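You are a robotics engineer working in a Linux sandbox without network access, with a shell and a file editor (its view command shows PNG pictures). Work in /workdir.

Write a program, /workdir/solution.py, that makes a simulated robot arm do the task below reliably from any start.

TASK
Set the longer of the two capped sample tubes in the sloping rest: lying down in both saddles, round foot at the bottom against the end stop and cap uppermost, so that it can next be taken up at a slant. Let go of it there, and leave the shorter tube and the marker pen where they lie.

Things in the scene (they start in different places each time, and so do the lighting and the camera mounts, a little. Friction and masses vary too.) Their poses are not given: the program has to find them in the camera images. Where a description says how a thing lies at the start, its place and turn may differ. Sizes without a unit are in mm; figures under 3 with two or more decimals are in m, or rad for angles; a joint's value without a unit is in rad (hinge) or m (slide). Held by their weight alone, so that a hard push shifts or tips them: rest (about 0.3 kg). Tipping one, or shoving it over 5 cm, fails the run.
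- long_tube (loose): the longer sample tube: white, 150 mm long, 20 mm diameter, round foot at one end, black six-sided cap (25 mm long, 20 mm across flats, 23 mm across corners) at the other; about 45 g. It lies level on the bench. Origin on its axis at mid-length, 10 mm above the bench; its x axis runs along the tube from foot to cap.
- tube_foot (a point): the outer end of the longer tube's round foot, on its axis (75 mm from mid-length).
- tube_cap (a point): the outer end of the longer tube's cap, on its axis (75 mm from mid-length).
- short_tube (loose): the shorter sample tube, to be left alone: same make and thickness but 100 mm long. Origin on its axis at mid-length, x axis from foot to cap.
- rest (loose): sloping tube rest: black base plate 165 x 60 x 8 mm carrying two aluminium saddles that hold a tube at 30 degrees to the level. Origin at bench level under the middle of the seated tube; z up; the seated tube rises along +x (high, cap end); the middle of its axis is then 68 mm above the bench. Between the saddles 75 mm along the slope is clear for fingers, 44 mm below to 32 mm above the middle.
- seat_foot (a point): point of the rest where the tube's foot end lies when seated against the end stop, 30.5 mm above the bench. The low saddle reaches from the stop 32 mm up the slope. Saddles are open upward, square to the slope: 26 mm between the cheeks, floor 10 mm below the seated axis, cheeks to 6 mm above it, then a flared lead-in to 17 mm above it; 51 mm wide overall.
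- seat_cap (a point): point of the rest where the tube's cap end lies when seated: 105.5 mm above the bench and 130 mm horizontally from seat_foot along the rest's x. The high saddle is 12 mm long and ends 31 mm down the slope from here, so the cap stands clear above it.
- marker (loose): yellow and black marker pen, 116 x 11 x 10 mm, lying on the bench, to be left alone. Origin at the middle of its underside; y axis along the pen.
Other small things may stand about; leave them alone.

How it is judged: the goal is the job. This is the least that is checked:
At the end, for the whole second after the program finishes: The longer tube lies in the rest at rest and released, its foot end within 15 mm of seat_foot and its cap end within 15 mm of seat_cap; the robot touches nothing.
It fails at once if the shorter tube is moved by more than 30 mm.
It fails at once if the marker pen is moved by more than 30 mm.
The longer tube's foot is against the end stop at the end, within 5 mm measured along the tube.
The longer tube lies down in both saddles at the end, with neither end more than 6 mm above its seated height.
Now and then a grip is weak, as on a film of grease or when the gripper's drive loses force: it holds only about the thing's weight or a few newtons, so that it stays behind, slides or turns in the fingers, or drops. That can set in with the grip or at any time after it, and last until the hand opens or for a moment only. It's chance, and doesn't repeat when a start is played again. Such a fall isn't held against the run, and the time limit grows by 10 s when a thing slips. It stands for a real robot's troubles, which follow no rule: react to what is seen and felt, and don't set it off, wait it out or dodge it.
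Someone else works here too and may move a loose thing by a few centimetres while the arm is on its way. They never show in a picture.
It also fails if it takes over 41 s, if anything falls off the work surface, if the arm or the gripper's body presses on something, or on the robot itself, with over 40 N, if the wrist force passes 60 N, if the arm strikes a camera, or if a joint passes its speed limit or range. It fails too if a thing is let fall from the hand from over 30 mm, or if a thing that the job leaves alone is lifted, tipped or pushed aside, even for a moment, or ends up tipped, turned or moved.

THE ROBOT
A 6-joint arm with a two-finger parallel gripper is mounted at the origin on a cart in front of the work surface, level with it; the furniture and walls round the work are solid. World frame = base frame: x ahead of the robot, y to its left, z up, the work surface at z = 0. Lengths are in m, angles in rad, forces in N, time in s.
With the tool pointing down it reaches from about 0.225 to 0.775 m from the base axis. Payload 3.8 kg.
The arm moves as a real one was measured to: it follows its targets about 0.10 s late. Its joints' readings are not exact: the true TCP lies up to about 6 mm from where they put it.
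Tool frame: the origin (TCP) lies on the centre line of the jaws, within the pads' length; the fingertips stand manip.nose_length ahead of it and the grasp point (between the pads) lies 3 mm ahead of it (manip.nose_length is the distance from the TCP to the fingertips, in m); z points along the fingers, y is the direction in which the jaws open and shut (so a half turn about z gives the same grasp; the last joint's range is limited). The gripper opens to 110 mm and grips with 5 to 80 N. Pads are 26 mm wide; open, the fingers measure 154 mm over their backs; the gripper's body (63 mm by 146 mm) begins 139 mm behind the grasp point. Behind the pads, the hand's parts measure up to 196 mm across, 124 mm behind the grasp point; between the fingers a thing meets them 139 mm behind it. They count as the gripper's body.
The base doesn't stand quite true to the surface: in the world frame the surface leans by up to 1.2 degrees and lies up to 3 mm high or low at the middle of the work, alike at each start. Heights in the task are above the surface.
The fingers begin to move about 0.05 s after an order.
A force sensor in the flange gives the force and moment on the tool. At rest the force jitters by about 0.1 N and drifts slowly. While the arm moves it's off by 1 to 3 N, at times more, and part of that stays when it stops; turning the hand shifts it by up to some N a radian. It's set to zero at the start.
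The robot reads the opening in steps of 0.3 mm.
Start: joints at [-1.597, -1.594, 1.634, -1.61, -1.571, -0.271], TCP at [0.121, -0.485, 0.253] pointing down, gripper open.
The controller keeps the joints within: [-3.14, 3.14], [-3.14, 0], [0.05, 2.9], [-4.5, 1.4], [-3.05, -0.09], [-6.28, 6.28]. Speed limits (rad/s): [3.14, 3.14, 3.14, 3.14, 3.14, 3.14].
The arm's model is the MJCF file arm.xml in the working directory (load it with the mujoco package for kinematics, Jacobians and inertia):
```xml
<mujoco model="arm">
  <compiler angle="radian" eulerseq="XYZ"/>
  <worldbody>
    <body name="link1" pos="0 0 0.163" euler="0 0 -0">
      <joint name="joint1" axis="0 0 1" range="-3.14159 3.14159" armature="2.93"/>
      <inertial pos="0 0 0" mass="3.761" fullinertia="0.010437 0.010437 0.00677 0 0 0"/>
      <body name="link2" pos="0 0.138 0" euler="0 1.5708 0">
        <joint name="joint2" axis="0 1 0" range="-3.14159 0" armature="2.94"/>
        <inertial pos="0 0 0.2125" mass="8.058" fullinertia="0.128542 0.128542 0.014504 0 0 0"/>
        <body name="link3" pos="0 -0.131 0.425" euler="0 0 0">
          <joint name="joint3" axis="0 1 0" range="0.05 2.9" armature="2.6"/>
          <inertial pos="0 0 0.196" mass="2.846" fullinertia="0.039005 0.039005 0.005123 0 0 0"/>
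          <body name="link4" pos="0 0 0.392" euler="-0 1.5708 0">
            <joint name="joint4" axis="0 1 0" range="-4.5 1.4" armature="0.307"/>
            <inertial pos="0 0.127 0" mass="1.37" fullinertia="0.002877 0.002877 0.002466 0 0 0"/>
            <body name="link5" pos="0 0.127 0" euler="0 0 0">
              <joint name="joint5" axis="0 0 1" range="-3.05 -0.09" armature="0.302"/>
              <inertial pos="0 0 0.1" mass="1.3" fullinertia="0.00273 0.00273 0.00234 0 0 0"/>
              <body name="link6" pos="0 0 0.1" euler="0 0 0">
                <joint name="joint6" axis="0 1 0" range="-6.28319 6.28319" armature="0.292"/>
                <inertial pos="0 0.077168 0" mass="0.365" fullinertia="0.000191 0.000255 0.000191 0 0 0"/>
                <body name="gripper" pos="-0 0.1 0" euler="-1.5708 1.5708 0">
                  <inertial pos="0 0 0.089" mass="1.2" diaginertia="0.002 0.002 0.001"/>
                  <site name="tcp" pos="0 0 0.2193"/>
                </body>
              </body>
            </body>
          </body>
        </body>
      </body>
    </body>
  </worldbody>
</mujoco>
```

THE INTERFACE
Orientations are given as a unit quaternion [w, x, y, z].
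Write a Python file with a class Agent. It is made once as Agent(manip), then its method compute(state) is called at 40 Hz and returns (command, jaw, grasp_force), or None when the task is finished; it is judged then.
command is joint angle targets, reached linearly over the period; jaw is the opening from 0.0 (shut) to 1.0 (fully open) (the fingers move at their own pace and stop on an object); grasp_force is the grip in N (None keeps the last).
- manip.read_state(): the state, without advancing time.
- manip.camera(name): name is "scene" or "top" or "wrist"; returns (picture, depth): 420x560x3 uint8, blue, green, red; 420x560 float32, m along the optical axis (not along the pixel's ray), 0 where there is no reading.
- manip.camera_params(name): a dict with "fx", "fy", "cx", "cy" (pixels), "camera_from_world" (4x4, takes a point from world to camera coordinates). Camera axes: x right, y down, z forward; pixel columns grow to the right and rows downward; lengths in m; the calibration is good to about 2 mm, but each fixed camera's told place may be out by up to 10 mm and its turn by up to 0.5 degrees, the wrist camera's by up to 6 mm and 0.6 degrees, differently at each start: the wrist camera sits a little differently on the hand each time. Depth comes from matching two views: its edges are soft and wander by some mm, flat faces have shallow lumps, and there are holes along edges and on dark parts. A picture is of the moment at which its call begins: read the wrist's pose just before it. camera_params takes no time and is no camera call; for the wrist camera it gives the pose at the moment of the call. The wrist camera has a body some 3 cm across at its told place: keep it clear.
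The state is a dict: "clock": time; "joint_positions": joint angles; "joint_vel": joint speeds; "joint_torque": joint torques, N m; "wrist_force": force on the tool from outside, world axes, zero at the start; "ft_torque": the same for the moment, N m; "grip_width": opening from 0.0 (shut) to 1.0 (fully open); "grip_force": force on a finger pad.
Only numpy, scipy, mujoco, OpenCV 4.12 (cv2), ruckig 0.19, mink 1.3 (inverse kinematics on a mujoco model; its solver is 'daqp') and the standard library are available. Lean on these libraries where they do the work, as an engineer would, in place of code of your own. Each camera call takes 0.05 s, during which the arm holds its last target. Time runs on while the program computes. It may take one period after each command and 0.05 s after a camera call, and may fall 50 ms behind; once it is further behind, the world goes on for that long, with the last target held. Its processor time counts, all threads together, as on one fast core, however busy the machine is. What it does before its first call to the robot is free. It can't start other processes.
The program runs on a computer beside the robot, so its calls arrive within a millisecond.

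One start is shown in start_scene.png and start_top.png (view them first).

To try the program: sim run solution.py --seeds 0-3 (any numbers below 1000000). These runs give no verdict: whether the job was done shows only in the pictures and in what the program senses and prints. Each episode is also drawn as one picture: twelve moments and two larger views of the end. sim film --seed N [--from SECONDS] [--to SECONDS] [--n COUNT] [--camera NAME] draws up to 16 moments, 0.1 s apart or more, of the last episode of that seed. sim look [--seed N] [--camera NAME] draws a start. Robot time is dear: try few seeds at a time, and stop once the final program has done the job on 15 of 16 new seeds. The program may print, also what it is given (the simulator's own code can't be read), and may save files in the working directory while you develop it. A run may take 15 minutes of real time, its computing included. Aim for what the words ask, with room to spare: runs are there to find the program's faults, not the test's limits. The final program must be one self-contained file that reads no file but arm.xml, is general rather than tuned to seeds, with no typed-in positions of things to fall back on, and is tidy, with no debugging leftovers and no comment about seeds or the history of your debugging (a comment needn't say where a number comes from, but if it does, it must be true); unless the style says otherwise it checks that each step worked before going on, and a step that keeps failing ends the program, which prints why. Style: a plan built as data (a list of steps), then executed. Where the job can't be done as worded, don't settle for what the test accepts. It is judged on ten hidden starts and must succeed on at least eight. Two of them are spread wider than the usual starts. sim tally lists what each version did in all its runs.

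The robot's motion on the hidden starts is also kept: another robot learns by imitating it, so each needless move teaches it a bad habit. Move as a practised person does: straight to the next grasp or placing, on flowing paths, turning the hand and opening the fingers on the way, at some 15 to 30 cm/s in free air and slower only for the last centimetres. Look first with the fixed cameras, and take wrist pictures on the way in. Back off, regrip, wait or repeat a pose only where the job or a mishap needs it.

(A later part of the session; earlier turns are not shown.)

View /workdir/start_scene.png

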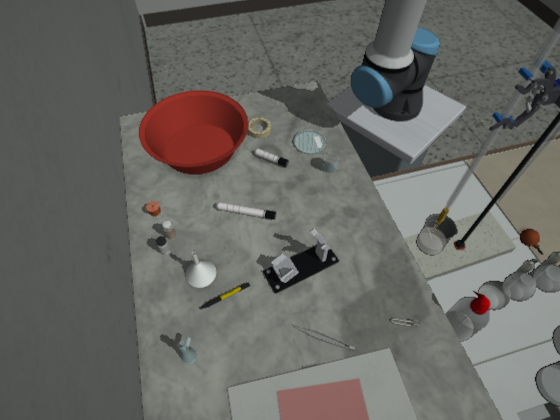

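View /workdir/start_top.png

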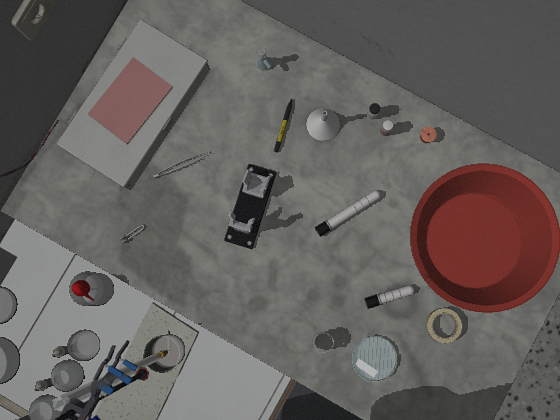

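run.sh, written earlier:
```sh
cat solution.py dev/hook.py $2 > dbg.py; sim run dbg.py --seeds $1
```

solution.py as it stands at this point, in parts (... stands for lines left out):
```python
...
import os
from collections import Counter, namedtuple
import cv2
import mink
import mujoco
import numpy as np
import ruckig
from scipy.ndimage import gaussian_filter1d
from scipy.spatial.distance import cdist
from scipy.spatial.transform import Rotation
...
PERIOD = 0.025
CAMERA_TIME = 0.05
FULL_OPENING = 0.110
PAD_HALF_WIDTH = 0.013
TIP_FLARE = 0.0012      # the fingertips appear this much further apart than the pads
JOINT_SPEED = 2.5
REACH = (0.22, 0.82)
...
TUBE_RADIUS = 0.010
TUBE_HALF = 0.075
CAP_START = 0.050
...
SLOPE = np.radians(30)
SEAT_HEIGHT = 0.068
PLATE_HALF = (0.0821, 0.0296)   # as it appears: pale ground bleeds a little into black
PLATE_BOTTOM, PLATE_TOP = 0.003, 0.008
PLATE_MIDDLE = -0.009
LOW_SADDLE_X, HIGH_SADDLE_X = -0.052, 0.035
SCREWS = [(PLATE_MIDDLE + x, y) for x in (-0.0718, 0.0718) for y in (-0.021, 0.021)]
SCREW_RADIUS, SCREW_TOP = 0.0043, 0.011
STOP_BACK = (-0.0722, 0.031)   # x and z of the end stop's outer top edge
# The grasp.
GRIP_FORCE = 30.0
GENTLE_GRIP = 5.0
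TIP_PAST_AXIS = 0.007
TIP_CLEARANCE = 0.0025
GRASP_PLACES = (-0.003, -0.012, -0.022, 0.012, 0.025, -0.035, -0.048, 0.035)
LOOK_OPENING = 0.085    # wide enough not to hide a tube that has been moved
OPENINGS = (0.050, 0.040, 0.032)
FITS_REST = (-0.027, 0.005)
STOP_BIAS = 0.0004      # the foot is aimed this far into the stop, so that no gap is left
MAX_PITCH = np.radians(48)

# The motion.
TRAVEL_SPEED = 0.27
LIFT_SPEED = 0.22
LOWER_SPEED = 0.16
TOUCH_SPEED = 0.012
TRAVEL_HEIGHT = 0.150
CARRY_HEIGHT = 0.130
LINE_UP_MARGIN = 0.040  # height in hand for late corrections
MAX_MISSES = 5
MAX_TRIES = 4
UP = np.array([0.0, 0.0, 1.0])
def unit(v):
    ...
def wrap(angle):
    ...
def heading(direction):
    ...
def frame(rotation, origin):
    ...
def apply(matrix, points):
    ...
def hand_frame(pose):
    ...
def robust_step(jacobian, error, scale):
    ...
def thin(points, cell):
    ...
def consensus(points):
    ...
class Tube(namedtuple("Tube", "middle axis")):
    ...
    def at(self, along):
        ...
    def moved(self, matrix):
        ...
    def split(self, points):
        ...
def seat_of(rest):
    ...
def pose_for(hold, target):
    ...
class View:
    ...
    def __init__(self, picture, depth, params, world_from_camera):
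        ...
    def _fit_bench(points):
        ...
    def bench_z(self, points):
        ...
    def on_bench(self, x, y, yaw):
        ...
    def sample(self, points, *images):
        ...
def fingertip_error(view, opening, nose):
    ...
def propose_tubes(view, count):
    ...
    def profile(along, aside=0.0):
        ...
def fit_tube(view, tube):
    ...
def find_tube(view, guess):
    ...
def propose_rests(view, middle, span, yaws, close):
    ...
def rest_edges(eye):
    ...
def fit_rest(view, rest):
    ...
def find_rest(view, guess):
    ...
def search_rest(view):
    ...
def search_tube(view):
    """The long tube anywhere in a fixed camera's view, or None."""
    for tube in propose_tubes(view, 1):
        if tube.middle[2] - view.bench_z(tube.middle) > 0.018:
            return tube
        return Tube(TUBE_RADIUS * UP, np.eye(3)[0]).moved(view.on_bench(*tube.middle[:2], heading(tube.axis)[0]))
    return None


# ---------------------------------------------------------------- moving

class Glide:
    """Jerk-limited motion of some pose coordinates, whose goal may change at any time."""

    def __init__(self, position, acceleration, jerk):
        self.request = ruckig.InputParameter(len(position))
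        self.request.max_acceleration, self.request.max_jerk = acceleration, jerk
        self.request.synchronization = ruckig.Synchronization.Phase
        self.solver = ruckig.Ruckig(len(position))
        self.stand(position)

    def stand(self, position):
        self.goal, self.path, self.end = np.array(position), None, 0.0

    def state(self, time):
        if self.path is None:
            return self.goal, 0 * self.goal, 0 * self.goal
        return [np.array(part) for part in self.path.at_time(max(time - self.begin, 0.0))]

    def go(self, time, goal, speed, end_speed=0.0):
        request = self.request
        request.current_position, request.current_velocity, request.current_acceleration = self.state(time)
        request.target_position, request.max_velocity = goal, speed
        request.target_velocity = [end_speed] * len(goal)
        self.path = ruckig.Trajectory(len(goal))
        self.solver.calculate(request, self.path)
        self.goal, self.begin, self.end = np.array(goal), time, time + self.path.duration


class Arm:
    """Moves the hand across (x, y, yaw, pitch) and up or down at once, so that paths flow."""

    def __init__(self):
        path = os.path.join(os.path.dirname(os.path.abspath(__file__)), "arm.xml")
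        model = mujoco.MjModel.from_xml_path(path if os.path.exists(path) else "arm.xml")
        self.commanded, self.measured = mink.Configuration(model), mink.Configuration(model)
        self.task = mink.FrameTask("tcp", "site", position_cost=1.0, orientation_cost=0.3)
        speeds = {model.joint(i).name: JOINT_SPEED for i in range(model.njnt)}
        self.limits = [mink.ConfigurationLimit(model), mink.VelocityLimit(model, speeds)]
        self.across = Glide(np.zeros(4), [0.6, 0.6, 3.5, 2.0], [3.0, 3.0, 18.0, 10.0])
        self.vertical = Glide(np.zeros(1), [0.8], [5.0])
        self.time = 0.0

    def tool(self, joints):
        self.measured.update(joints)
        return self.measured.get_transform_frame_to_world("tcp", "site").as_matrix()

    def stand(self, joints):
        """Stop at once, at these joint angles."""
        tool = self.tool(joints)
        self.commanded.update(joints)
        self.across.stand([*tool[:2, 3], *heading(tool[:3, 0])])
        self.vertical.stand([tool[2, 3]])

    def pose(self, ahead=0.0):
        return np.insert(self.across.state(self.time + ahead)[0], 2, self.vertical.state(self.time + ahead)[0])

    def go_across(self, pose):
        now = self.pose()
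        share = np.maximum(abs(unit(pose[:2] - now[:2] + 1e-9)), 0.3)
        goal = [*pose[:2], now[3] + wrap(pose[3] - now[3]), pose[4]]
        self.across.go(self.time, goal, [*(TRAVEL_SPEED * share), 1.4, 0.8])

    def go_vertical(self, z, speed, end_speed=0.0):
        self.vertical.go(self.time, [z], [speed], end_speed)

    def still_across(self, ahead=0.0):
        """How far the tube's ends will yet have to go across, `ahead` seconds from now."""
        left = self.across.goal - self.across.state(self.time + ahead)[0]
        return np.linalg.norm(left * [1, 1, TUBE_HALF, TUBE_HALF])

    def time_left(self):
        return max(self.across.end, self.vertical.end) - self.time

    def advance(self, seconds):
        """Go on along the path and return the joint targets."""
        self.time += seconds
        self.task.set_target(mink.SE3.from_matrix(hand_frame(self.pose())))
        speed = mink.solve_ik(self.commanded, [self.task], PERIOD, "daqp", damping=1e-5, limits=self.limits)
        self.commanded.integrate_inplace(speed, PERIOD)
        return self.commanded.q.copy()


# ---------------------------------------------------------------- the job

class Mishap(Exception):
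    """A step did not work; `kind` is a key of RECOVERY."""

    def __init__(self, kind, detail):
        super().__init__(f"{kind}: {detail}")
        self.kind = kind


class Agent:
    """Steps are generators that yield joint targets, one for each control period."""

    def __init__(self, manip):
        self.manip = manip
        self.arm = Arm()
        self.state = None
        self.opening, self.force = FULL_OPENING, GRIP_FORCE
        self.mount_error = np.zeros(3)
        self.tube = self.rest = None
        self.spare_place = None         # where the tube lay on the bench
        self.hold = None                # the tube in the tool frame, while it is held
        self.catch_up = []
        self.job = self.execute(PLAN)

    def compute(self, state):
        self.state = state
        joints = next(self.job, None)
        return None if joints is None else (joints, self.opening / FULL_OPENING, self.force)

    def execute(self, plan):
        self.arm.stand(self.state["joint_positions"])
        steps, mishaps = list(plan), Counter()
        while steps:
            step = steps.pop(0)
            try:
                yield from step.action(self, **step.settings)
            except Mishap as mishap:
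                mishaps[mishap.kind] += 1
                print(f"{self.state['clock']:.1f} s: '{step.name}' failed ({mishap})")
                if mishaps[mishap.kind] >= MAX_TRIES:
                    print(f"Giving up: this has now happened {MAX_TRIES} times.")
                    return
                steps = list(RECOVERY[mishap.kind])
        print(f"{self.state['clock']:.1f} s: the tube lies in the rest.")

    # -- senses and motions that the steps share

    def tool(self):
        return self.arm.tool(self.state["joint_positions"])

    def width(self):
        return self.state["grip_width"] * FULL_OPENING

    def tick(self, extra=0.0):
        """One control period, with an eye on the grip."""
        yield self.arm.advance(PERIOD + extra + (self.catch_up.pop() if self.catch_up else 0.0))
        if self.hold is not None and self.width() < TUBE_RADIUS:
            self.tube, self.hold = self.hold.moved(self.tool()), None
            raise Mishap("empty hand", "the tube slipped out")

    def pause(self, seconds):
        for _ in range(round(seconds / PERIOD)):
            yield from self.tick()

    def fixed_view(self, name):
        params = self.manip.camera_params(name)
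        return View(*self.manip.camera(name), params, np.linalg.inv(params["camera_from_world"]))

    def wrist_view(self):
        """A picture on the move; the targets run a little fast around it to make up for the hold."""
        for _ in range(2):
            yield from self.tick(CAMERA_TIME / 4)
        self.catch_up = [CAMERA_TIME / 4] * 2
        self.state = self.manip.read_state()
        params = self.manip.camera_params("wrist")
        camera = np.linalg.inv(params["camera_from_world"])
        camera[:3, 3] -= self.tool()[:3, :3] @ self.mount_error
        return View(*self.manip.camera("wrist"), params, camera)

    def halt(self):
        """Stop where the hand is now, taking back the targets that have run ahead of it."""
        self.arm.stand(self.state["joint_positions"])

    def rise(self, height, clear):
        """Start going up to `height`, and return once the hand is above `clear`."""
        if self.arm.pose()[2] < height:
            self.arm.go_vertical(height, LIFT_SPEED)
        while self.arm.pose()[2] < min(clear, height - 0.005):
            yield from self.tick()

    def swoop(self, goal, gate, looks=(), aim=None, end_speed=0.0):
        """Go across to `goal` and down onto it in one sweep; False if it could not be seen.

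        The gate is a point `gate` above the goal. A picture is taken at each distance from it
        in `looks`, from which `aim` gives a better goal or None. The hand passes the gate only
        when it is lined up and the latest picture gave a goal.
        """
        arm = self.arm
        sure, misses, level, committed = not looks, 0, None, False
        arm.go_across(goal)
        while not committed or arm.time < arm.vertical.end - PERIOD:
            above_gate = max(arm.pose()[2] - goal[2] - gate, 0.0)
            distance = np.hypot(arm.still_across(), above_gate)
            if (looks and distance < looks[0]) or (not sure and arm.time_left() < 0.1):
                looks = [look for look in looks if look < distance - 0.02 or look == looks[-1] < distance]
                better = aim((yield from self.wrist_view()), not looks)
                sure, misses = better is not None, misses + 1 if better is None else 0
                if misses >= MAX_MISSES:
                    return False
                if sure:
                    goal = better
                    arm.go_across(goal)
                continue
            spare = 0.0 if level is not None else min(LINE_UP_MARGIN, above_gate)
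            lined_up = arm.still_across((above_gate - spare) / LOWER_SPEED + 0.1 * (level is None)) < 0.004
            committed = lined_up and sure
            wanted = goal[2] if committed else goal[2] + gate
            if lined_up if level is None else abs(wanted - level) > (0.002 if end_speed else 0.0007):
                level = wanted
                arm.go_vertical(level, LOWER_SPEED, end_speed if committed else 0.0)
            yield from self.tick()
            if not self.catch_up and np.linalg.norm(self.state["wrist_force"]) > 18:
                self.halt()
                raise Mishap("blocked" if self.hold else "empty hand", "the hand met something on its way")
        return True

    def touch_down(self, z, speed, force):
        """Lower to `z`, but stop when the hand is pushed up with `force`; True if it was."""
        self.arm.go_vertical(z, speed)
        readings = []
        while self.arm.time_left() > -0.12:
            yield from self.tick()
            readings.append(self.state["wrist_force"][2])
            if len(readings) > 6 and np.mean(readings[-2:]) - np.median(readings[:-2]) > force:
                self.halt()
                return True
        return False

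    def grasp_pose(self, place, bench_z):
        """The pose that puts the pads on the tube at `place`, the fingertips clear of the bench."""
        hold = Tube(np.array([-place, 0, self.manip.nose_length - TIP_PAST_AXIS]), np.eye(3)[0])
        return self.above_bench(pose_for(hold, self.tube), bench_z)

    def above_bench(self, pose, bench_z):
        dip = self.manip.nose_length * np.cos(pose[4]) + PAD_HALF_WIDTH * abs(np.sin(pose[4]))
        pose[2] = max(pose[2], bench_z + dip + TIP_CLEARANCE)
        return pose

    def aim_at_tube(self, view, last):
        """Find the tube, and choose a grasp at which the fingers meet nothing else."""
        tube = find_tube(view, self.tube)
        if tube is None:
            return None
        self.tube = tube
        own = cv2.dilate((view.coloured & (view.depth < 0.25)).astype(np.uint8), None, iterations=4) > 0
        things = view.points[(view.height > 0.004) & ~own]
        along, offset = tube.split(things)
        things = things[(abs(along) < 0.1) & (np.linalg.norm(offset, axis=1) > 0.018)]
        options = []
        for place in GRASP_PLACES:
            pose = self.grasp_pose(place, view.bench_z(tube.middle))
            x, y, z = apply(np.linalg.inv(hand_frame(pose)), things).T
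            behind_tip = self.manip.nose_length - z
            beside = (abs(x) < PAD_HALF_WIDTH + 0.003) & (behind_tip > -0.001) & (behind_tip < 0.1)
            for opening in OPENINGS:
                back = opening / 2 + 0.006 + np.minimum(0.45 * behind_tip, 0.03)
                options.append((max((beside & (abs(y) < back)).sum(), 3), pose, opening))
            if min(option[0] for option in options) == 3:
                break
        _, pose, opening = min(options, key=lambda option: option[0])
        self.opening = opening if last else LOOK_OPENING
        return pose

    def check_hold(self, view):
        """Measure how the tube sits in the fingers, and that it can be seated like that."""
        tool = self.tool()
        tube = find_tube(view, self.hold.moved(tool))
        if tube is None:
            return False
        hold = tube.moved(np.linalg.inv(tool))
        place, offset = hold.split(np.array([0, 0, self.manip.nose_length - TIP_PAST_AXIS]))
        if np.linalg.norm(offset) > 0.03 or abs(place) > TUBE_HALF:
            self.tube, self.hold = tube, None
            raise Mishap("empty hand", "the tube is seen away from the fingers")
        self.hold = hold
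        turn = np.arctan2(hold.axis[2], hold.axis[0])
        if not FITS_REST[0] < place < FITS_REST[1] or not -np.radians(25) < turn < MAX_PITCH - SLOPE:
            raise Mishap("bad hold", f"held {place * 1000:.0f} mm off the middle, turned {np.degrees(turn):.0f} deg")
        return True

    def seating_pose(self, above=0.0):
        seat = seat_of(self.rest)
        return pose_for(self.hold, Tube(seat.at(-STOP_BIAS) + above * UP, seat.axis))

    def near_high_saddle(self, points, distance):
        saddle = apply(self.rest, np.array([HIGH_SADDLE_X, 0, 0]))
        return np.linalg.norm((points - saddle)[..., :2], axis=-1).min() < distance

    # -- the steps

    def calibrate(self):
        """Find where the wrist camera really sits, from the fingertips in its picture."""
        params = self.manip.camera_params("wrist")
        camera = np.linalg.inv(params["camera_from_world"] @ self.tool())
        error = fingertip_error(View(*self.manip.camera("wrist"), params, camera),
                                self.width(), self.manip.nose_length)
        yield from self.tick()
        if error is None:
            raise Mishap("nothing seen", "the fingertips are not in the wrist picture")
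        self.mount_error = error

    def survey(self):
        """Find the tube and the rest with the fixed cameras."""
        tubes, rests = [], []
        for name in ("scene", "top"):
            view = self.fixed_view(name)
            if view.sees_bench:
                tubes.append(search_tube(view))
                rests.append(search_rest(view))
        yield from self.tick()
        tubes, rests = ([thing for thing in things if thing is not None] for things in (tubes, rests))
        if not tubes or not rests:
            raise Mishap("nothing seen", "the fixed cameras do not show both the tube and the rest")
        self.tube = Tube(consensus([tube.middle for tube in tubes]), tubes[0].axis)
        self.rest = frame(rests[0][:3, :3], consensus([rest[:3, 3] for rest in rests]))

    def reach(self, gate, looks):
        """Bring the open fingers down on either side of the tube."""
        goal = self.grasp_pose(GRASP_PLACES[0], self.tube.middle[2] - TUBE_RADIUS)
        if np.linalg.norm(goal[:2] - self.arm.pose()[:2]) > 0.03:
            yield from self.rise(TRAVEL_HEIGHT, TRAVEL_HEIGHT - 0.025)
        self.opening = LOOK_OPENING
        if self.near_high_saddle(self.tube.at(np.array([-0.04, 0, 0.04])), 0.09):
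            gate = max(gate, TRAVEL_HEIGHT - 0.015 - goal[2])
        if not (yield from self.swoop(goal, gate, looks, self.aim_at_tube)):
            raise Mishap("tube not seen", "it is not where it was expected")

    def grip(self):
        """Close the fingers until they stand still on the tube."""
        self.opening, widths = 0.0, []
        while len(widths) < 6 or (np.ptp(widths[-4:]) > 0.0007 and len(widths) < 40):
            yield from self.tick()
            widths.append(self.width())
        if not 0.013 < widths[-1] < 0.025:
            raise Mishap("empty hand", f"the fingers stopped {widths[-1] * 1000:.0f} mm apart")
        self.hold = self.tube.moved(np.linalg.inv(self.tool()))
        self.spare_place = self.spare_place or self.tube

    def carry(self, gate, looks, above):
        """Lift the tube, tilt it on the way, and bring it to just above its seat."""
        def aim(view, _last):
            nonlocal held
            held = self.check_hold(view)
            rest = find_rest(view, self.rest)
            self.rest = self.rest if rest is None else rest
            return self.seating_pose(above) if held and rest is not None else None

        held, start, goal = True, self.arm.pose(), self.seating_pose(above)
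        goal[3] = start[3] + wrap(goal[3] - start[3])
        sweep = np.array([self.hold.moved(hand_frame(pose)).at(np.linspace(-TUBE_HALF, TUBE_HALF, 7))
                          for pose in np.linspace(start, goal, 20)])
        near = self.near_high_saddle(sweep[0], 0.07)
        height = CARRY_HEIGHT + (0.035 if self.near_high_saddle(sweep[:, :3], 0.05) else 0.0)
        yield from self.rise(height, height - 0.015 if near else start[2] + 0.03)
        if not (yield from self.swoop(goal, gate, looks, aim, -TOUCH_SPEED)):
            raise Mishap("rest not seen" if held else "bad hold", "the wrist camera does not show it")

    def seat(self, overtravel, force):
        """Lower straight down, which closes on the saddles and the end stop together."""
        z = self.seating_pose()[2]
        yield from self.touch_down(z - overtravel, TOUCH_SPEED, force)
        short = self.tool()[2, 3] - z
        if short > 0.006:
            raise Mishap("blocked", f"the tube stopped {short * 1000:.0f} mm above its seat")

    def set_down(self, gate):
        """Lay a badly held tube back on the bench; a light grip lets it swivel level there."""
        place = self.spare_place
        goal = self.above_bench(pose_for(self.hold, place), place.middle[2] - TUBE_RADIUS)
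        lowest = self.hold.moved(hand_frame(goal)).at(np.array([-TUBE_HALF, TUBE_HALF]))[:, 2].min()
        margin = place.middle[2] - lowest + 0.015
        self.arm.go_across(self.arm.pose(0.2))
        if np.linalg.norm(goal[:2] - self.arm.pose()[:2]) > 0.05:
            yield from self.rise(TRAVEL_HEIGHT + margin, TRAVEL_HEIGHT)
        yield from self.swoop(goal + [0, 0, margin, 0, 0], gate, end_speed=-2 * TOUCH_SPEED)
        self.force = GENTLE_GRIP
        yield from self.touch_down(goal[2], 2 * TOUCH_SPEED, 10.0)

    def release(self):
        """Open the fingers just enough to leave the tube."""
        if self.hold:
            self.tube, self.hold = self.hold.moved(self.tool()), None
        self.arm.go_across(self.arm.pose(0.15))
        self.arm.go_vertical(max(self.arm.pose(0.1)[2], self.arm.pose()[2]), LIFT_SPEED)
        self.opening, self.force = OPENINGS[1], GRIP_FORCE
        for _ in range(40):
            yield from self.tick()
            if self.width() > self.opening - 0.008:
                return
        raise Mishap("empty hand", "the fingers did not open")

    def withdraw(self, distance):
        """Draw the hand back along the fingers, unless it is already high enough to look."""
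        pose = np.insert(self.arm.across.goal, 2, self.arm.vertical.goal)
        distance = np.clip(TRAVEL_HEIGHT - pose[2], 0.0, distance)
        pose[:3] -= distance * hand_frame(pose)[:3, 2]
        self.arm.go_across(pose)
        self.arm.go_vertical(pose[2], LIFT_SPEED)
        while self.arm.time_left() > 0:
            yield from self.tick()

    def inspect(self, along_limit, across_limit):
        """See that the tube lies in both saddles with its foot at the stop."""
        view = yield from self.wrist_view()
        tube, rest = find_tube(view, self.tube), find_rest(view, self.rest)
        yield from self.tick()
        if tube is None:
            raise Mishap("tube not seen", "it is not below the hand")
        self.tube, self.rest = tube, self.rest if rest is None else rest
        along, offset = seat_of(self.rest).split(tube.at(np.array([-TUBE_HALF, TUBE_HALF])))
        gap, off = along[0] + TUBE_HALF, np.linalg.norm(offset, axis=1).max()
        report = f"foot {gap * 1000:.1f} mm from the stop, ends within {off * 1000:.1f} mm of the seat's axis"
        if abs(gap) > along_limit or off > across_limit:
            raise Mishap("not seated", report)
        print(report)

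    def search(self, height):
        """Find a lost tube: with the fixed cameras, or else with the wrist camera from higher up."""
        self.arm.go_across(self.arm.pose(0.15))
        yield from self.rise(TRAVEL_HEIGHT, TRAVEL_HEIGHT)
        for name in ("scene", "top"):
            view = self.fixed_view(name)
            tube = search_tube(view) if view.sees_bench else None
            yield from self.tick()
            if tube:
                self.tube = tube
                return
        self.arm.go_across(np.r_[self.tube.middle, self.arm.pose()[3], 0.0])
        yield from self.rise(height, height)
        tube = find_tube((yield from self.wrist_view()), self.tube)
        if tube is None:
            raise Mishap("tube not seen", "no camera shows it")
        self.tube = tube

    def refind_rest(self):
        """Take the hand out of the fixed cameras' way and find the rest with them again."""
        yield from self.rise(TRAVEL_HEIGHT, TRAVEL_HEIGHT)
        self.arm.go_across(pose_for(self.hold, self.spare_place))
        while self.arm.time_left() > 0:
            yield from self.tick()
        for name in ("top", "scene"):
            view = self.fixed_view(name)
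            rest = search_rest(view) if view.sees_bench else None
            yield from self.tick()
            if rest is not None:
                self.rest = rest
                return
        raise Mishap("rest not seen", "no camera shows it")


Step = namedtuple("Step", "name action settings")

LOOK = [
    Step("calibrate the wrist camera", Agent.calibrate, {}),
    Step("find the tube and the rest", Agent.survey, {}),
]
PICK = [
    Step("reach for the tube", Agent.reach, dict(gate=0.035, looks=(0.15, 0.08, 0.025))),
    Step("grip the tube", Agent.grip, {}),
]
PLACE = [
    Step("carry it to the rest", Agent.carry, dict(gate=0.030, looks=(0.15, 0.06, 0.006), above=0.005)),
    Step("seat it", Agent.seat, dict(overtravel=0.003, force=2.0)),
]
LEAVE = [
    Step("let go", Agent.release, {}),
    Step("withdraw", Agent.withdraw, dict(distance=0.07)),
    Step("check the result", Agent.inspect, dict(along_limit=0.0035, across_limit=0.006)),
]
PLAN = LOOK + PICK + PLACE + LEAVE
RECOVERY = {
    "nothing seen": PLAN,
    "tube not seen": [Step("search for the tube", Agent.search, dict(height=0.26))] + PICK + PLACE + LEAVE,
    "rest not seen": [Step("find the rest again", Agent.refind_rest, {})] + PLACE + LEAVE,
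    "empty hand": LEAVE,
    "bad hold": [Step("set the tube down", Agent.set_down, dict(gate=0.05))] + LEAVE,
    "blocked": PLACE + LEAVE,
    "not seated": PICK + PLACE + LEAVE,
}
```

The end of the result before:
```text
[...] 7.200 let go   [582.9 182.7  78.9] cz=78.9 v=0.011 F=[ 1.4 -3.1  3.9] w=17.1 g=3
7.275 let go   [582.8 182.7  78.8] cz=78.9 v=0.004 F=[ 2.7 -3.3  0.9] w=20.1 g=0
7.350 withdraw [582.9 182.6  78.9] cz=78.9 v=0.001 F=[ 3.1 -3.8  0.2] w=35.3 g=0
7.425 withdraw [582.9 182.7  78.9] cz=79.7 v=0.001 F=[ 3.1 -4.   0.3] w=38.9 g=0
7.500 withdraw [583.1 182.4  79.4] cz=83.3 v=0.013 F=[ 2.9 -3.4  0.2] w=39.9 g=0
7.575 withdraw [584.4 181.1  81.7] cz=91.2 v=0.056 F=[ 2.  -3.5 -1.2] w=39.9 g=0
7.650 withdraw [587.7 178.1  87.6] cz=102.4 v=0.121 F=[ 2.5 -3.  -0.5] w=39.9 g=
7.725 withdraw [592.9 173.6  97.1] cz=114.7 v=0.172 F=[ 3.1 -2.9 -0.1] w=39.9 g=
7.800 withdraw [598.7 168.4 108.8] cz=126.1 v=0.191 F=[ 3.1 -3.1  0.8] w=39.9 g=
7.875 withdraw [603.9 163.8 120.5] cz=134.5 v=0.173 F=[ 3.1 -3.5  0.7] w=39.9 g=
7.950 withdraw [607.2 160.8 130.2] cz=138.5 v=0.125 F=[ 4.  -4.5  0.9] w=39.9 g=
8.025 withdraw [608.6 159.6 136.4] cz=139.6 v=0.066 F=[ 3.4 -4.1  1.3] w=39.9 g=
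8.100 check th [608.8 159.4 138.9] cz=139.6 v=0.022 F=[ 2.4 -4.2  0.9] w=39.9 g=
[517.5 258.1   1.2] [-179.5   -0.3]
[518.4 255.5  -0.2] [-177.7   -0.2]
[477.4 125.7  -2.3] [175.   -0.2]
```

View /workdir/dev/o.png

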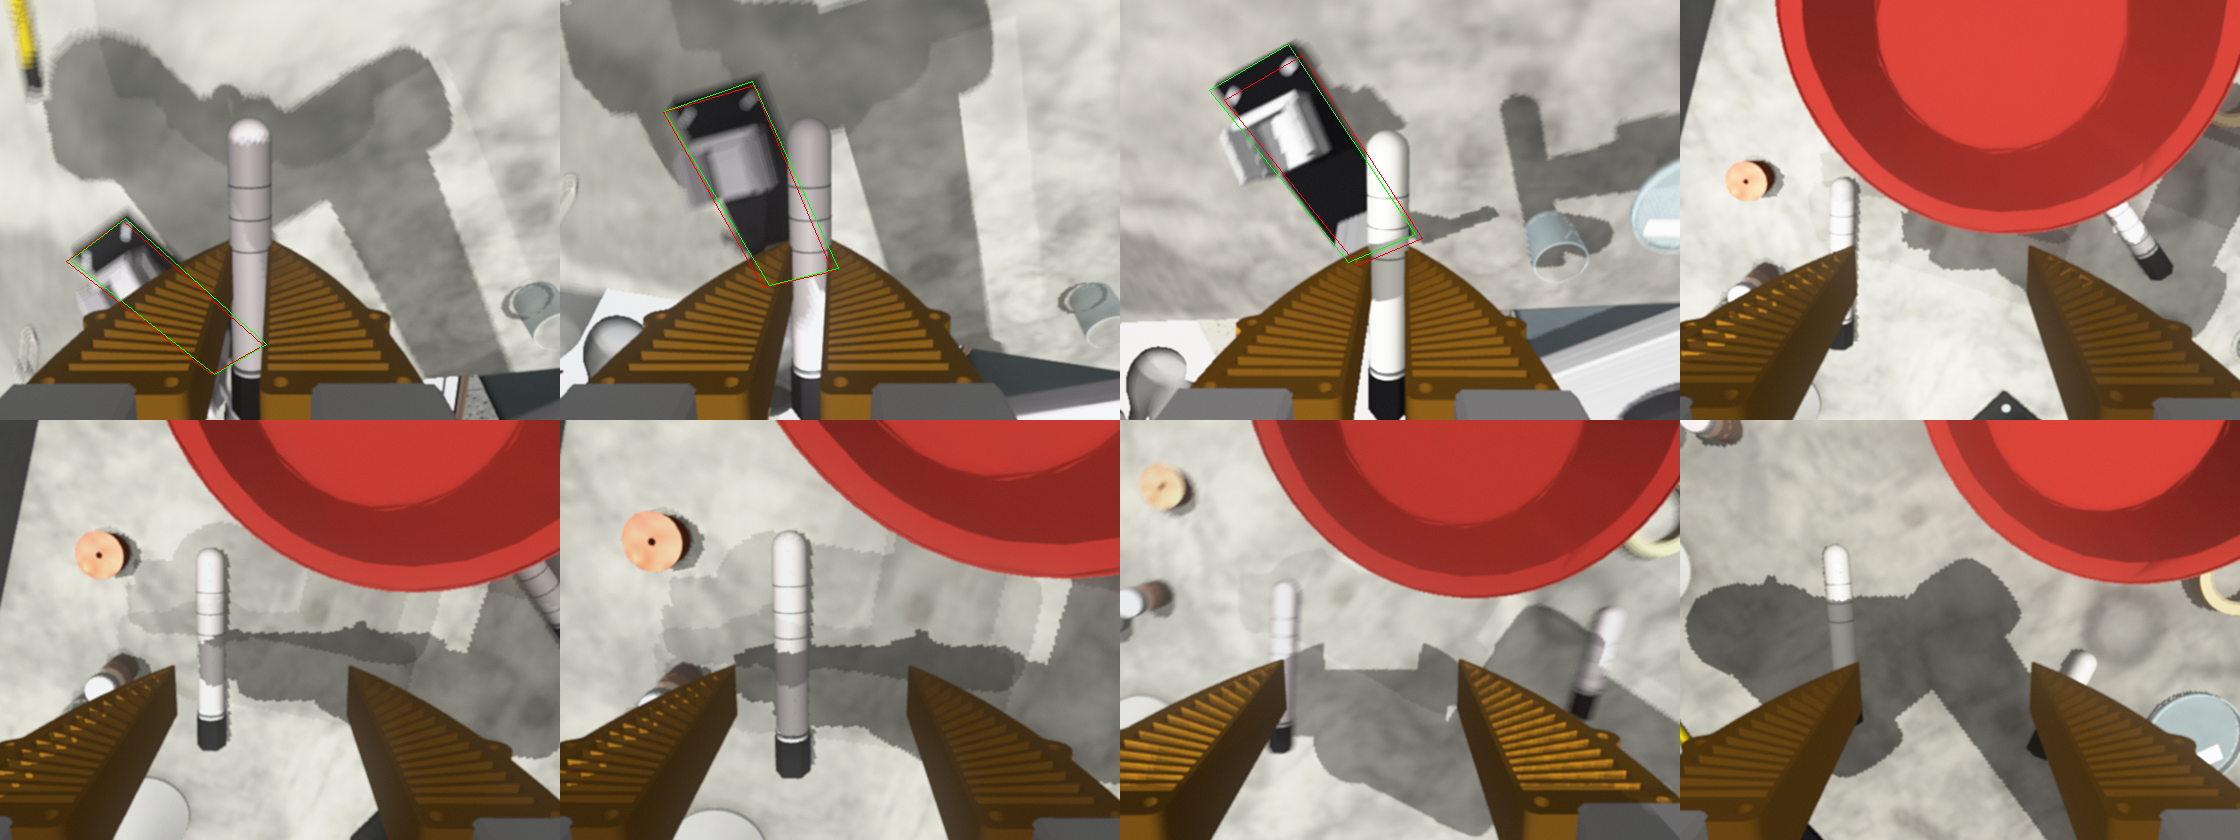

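```bash
cd /workdir; python - <<'E'
s=open('solution.py').read()
s=s.replace('''        self.request.max_acceleration, self.request.max_jerk = acceleration, jerk
''','''        self.acceleration, self.jerk = np.array(acceleration), np.array(jerk)
''')
a=s.index('    def go(self, time'); b=s.index('class Arm')
s=s[:a]+'''    def go(self, time, goal, speed, end_speed=0.0):
        """Head for `goal`, braking harder than usual only if the hand would overshoot it."""
        request, now = self.request, self.state(time)
        request.current_position, request.current_velocity, request.current_acceleration = now
        request.target_position, request.max_velocity = goal, speed
        request.target_velocity = [end_speed] * len(goal)
        self.path = ruckig.Trajectory(len(goal))
        for vigour in (1.0, 1.4, 2.0):
            request.max_acceleration, request.max_jerk = vigour * self.acceleration, vigour ** 2 * self.jerk
            self.solver.calculate(request, self.path)
            if all(bound.max - bound.min < abs(end - start) + 0.002
                   for bound, start, end in zip(self.path.position_extrema[:2], now[0], goal)):
                break
        self.goal, self.begin, self.end = np.array(goal), time, time + self.path.duration


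'''+s[b:]
s=s.replace("aim((yield from self.wrist_view()), not looks)","aim((yield from self.wrist_view()))").replace("def aim(view, _last)","def aim(view)").replace("def aim_at_tube(self, view, last)","def aim_at_tube(self, view)")
s=s.replace('''        tube = find_tube(view, self.tube)
        if tube is None:
            return None
        self.tube = tube
        own''','''        self.opening = LOOK_OPENING
        tube = find_tube(view, self.tube)
        if tube is None:
            return None
        self.tube = tube
        own''')
s=s.replace("        self.opening = opening if last else LOOK_OPENING\n","        if self.arm.pose()[2] - pose[2] < NARROW_FROM:\n            self.opening = opening\n")
s=s.replace("OPENINGS = (0.050","NARROW_FROM = 0.12      # height above the grasp below which the fingers narrow for it\nOPENINGS = (0.050")
s=s.replace("if short > 0.006","if short > 0.004").replace("force=2.0","force=2.5").replace("along_limit=0.0035","along_limit=0.003")
open('solution.py','w').write(s)
E
cat > dev/fault.py <<'E'

_A2=Agent
class Agent(_A2):
    t0=None; done=False; mode=None
    def compute(s,st):
        global GRASP_PLACES,GRIP_FORCE
        r=super().compute(st)
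        if r is None: return r
        name=s.log[-1][3]
        if s.mode is None and s.mount_error.any():
            s.mode=MODES[int(abs(s.mount_error[0])*1e7)%100000]; print('MODE',s.mode); s.gp=GRASP_PLACES
            if s.mode[0]=='off': GRASP_PLACES=(s.mode[1],)
        if s.mode and name.startswith('carry'):
            GRASP_PLACES=s.gp
            s.t0=s.t0 or st['clock']
            if s.mode[0]=='drop' and s.mode[1]<=st['clock']-s.t0<s.mode[1]+.25: return r[0],.3,r[2]
        if s.mode and s.mode[0]=='off' and not s.done:
            if name.startswith('let'): s.done=True
            return r[0],r[1],5.
        return r
MODES={35106:('drop',0.0),54345:('drop',0.9),17478:('drop',1.45),1412:('drop',1.85),23519:('off',.035),36483:('off',-.055)}
E
sh dev/run.sh 10-14,17 dev/fault.py > dev/out.txt; cat dev/out.txt
```

```text
seed 10: ran (11.62 s)
  peaks (forces smoothed over 0.04 s; joint_speed as a share of its limit): {'wrist_N': 6.59, 'joint_speed': 0.45}
  printed:
    MODE ('drop', 0.0)
      t=2.10 z=176 tube [439.5 -86.4   3.7] [58.8  1.2] 
      t=2.35 z=136 tube [438.8 -85.9   3.2] [59.   1.1] 
      t=2.67 z=83 tube [438.2 -86.2   3.2] [59.4  1.5] 
    3.8 s: 'carry it to the rest' failed (empty hand: the tube slipped out)
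      t=4.67 z=149 tube [438.7 -86.3   3.2] [59.5  1.4] 
            rest None
    4.8 s: 'check the result' failed (not seated: foot 50.9 mm from the stop, ends within 371.1 mm of the seat's axis)
      t=4.80 z=150 tube [438.9 -86.4   3.4] [59.5  1.4] 
      t=5.53 z=80 tube [438.  -86.4   3.1] [59.9  1.5] 
      t=7.60 z=130 tube [517.7  47.5 116. ] [107.5  16.1] hold [ 3.  -0.  15.6] [0.  0.1]
            rest [591.4 153.8  -0.2] [147.6  -0.2]
      t=7.90 z=130 tube [554.8 110.5 117. ] [131.5  23.2] hold [ 3.  -0.  15.6] [-0.2  0. ]
            rest [591.1 154.8  -0.9] [147.7  -0.1]
      t=8.40 z=121 tube [590.6 152.7 109. ] [148.4  29.9] hold [ 3.  -0.1 15.6] [-0.  -0.1]
            rest [591.  155.8  -1.4] [147.5  -0.1]
      t=10.25 z=139 tube [590.2 155.2  66.5] [148.2  29.7] 
            rest [591.5 155.9  -1.2] [147.4  -0. ]
    foot 0.5 mm from the stop, ends within 1.0 mm of the seat's axis
    10.3 s: the tube lies in the rest.
    log 35106 mount [3.5 2.9 2.8]
seed 11: ran (13.95 s)
  peaks (forces smoothed over 0.04 s; joint_speed as a share of its limit): {'wrist_N': 9.31, 'joint_speed': 0.48}
  printed:
    MODE ('drop', 0.9)
      t=2.23 z=176 tube [457.3 -49.4   5.8] [60.9  0.9] 
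      t=2.48 z=136 tube [456.7 -50.2   5.6] [61.6  1.7] 
      t=2.80 z=83 tube [455.9 -52.    5. ] [61.2  1.3] 
      t=4.80 z=130 tube [462.5   3.    7.4] [91.  2.] hold [-31.2  -1.4 118.7] [11.9  9.3]
    4.8 s: 'carry it to the rest' failed (empty hand: the tube is seen away from the fingers)
      t=5.78 z=149 tube [461.4   0.    6.3] [91.1  0.9] 
            rest [478.5 123.4  -1.6] [172.3  -0.1]
    5.8 s: 'check the result' failed (not seated: foot 36.2 mm from the stop, ends within 203.6 mm of the seat's axis)
      t=5.90 z=149 tube [461.4   0.    6.3] [90.7  0.9] 
      t=6.53 z=150 tube [461.4  -0.5   6.3] [90.5  1.4] 
      t=9.28 z=130 tube [463.   14.4 114.4] [99.9  4.3] hold [ 3.  -0.7 15.8] [-0.1  0.3]
            rest None
      t=9.85 z=130 tube [472.2  81.6 116.1] [144.2  19.7] hold [ 3.  -0.6 15.9] [-0.2  0.3]
            rest [477.3 125.8  -2.1] [174.9  -0.2]
      t=10.47 z=121 tube [477.3 124.8 108.9] [175.1  29.7] hold [ 3.  -0.7 15.8] [-0.2  0.2]
            rest [480.5 125.3  -2.5] [172.5  -0.4]
      t=12.57 z=137 tube [479.4 124.9  65.3] [172.2  29.4] 
            rest [480.4 125.1  -2.2] [172.5  -0.4]
    foot 0.2 mm from the stop, ends within 1.2 mm of the seat's axis
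    12.7 s: the tube lies in the rest.
    log 54345 mount [ 5.4 -3.1  2.2]
seed 12: ran (12.72 s)
  peaks (forces smoothed over 0.04 s; joint_speed as a share of its limit): {'wrist_N': 6.81, 'joint_speed': 0.31}
  printed:
    MODE ('drop', 1.45)
      t=2.75 z=180 tube [630.  -29.4   5.9] [78.4  1.3] 
      t=3.00 z=140 tube [628.7 -29.1   5.3] [78.4  1.5] 
      t=3.35 z=84 tube [628.3 -29.    5.2] [78.5  1.1] 
      t=5.53 z=130 tube [608.4  51.2 115.8] [100.2  11.9] hold [ 2.5 -0.1 14.9] [-0.3  0. ]
            rest None
      t=5.88 z=130 tube [592.8 143.6 117. ] [120.   21.5] hold [ 2.5  0.  14.9] [-0.2 -0.1]
            rest [578.2 191.8  -1.4] [132.8   0.4]
    6.3 s: 'carry it to the rest' failed (empty hand: the tube slipped out)
      t=7.08 z=144 tube [579.8 185.3  68.1] [132.4  24.7] 
            rest [577.6 192.4  -1.5] [132.4   0.4]
    7.2 s: 'check the result' failed (not seated: foot -4.2 mm from the stop, ends within 12.1 mm of the seat's axis)
      t=7.20 z=144 tube [579.8 185.4  67.9] [132.4  24.6] 
      t=9.00 z=112 tube [580.1 185.   99.4] [132.8  24.7] hold [ 2.5 -0.1 14.9] [-0.4 -0.1]
            rest [577.5 192.5  -1.5] [132.4   0.4]
      t=9.53 z=121 tube [578.  189.6 109.5] [132.9  29.5] hold [ 2.5  0.  14.9] [-0.2 -0.1]
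            rest [577.4 192.2  -1.7] [132.4   0.4]
      t=11.35 z=138 tube [576.9 191.9  66.5] [132.8  30.2] 
            rest [577.9 192.4  -1.4] [132.4   0.4]
    foot 0.6 mm from the stop, ends within 1.0 mm of the seat's axis
    11.4 s: the tube lies in the rest.
    log 17478 mount [-1.7 -0.5 -4.7]
seed 13: ran (8.62 s)
  peaks (forces smoothed over 0.04 s; joint_speed as a share of its limit): {'wrist_N': 26.06, 'joint_speed': 0.29}; upsets: ['long_tube was moved 32 mm at 2.3 s']
  printed:
    MODE ('drop', 1.85)
      t=2.62 z=176 tube [543.1 -41.8   5.8] [84.2  0.6] 
      t=2.85 z=140 tube [542.6 -40.8   5.8] [84.   0.6] 
      t=3.20 z=83 tube [542.7 -40.8   5.6] [85.   0.8] 
      t=5.05 z=130 tube [555.9  53.3 115.7] [108.2  12.4] hold [ 3.  -0.4 15.3] [-0.4  0.2]
            rest [575.7 188.9  -0.5] [137.5   0.1]
      t=5.35 z=130 tube [563.  132.5 116.9] [122.9  20.9] hold [ 3.  -0.2 15.2] [-0.1  0.2]
            rest [575.2 189.4  -0.5] [137.5  -0. ]
      t=5.85 z=121 tube [574.5 187.9 109. ] [137.8  29.6] hold [ 2.5 -0.3 15.5] [-0.1  0.5]
            rest [575.7 189.8  -0.4] [137.4  -0.2]
    6.2 s: 'carry it to the rest' failed (blocked: the hand met something on its way)
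    6.3 s: 'carry it to the rest' failed (empty hand: the tube slipped out)
      t=7.25 z=143 tube [574.8 188.9  67.2] [136.6  29.8] 
            rest [575.9 189.8  -0.3] [137.4  -0.1]
    foot -0.2 mm from the stop, ends within 1.9 mm of the seat's axis
    7.3 s: the tube lies in the rest.
    log 01412 mount [-0.1 -4.5 -2.4]
seed 14: ran (16.35 s)
  peaks (forces smoothed over 0.04 s; joint_speed as a share of its limit): {'wrist_N': 8.69, 'joint_speed': 0.23}
  printed:
    MODE ('off', 0.035)
      t=2.80 z=176 tube [622.4 -21.3   5.1] [119.7   0.6] 
      t=3.05 z=136 tube [620.5 -19.    4.6] [120.    0.2] 
      t=3.38 z=83 tube [619.9 -19.3   4.5] [120.2   0.4] 
      t=5.20 z=130 tube [583.3  71.1 108. ] [136.5  12.7] hold [-35.5  -0.1  14.9] [-0.  -0.8]
    5.2 s: 'carry it to the rest' failed (bad hold: held 36 mm off the middle, turned -1 deg)
      t=9.20 z=89 tube [620.2 -18.6   4.8] [120.1   0.3] 
            rest None
    9.3 s: 'check the result' failed (not seated: foot -154.8 mm from the stop, ends within 251.4 mm of the seat's axis)
      t=9.72 z=121 tube [620.4 -18.5   4.7] [120.3   0.4] 
      t=10.53 z=82 tube [620.5 -18.5   4.6] [120.2   0.4] 
      t=12.43 z=130 tube [576.3  85.  116.4] [138.1  13.2] hold [ 3.   0.  14.5] [-0.  0.]
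            rest [526.8 213.3  -2.5] [155.3  -0.4]
      t=12.72 z=130 tube [553.  160.  117.5] [147.4  21.1] hold [ 3.   0.  14.6] [-0.1  0.1]
            rest [525.7 213.3  -2.7] [155.1  -0.3]
      t=13.22 z=118 tube [525.5 211.9 107.2] [155.9  29.6] hold [ 3.  -0.  14.6] [-0.2  0.1]
            rest [524.8 212.9  -2.8] [155.   -0.3]
      t=14.97 z=137 tube [523.6 212.4  65.6] [155.5  29.6] 
            rest [525.4 213.1  -2.8] [155.   -0.3]
    foot 1.0 mm from the stop, ends within 0.5 mm of the seat's axis
    15.1 s: the tube lies in the rest.
    log 23519 mount [ 2.4 -2.2 -1.4]
seed 17: ran (17.0 s)
  peaks (forces smoothed over 0.04 s; joint_speed as a share of its limit): {'wrist_N': 8.2, 'joint_speed': 0.31}
  printed:
    MODE ('off', -0.055)
      t=2.10 z=180 tube [454.7 -52.2   3.7] [91.2  1.2] 
      t=2.38 z=136 tube [453.7 -51.8   3.6] [90.8  0.9] 
      t=2.70 z=83 tube [453.7 -51.3   3.4] [90.6  1. ] 
      t=4.42 z=130 tube None 
            rest None
      t=4.80 z=130 tube None 
            rest [472.3 126.5  -3.3] [124.1   0.5]
      t=5.40 z=98 tube None 
            rest [472.4 126.6  -3.3] [124.    0.5]
      t=5.53 z=90 tube None 
            rest [472.6 126.6  -3.3] [124.    0.4]
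      t=5.62 z=88 tube None 
            rest [472.6 126.6  -3.3] [124.    0.4]
    5.6 s: 'carry it to the rest' failed (bad hold: the wrist camera does not show it)
      t=10.03 z=88 tube [453.1 -51.7   3.5] [90.4  1.2] 
            rest None
    10.1 s: 'check the result' failed (not seated: foot -127.5 mm from the stop, ends within 164.5 mm of the seat's axis)
      t=10.55 z=121 tube [452.9 -51.3   3.7] [91.   1.1] 
      t=11.35 z=84 tube [452.3 -51.3   3.2] [90.5  0.9] 
      t=12.95 z=125 tube [458.6 -23.4 109.5] [98.1  6.1] hold [ 2.5 -0.5 15.4] [-0.1 -0.1]
            rest None
      t=13.30 z=130 tube [464.5  62.9 116.2] [111.1  19.7] hold [ 2.5 -0.5 15.4] [-0.  -0.2]
            rest [471.8 126.5  -3.3] [124.1   0.6]
      t=13.82 z=118 tube [471.5 124.8 106.2] [124.3  30.5] hold [ 2.5 -0.5 15.5] [ 0.1 -0.1]
            rest [471.5 126.5  -3.4] [124.1   0.5]
      t=15.62 z=137 tube [471.2 125.8  64.7] [124.3  30.3] 
            rest [472.  126.3  -3.2] [124.1   0.5]
    foot 0.4 mm from the stop, ends within 0.7 mm of the seat's axis
    15.7 s: the tube lies in the rest.
    log 36483 mount [-3.6 -0.1 -4.5]
seed 10 drawn, picture: /workdir/pics/film_33_10.png
seed 11 drawn, picture: /workdir/pics/film_33_11.png
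seed 12 drawn, picture: /workdir/pics/film_33_12.png
seed 13 drawn, picture: /workdir/pics/film_33_13.png
seed 14 drawn, picture: /workdir/pics/film_33_14.png
seed 17 drawn, picture: /workdir/pics/film_33_17.png
6 run
```

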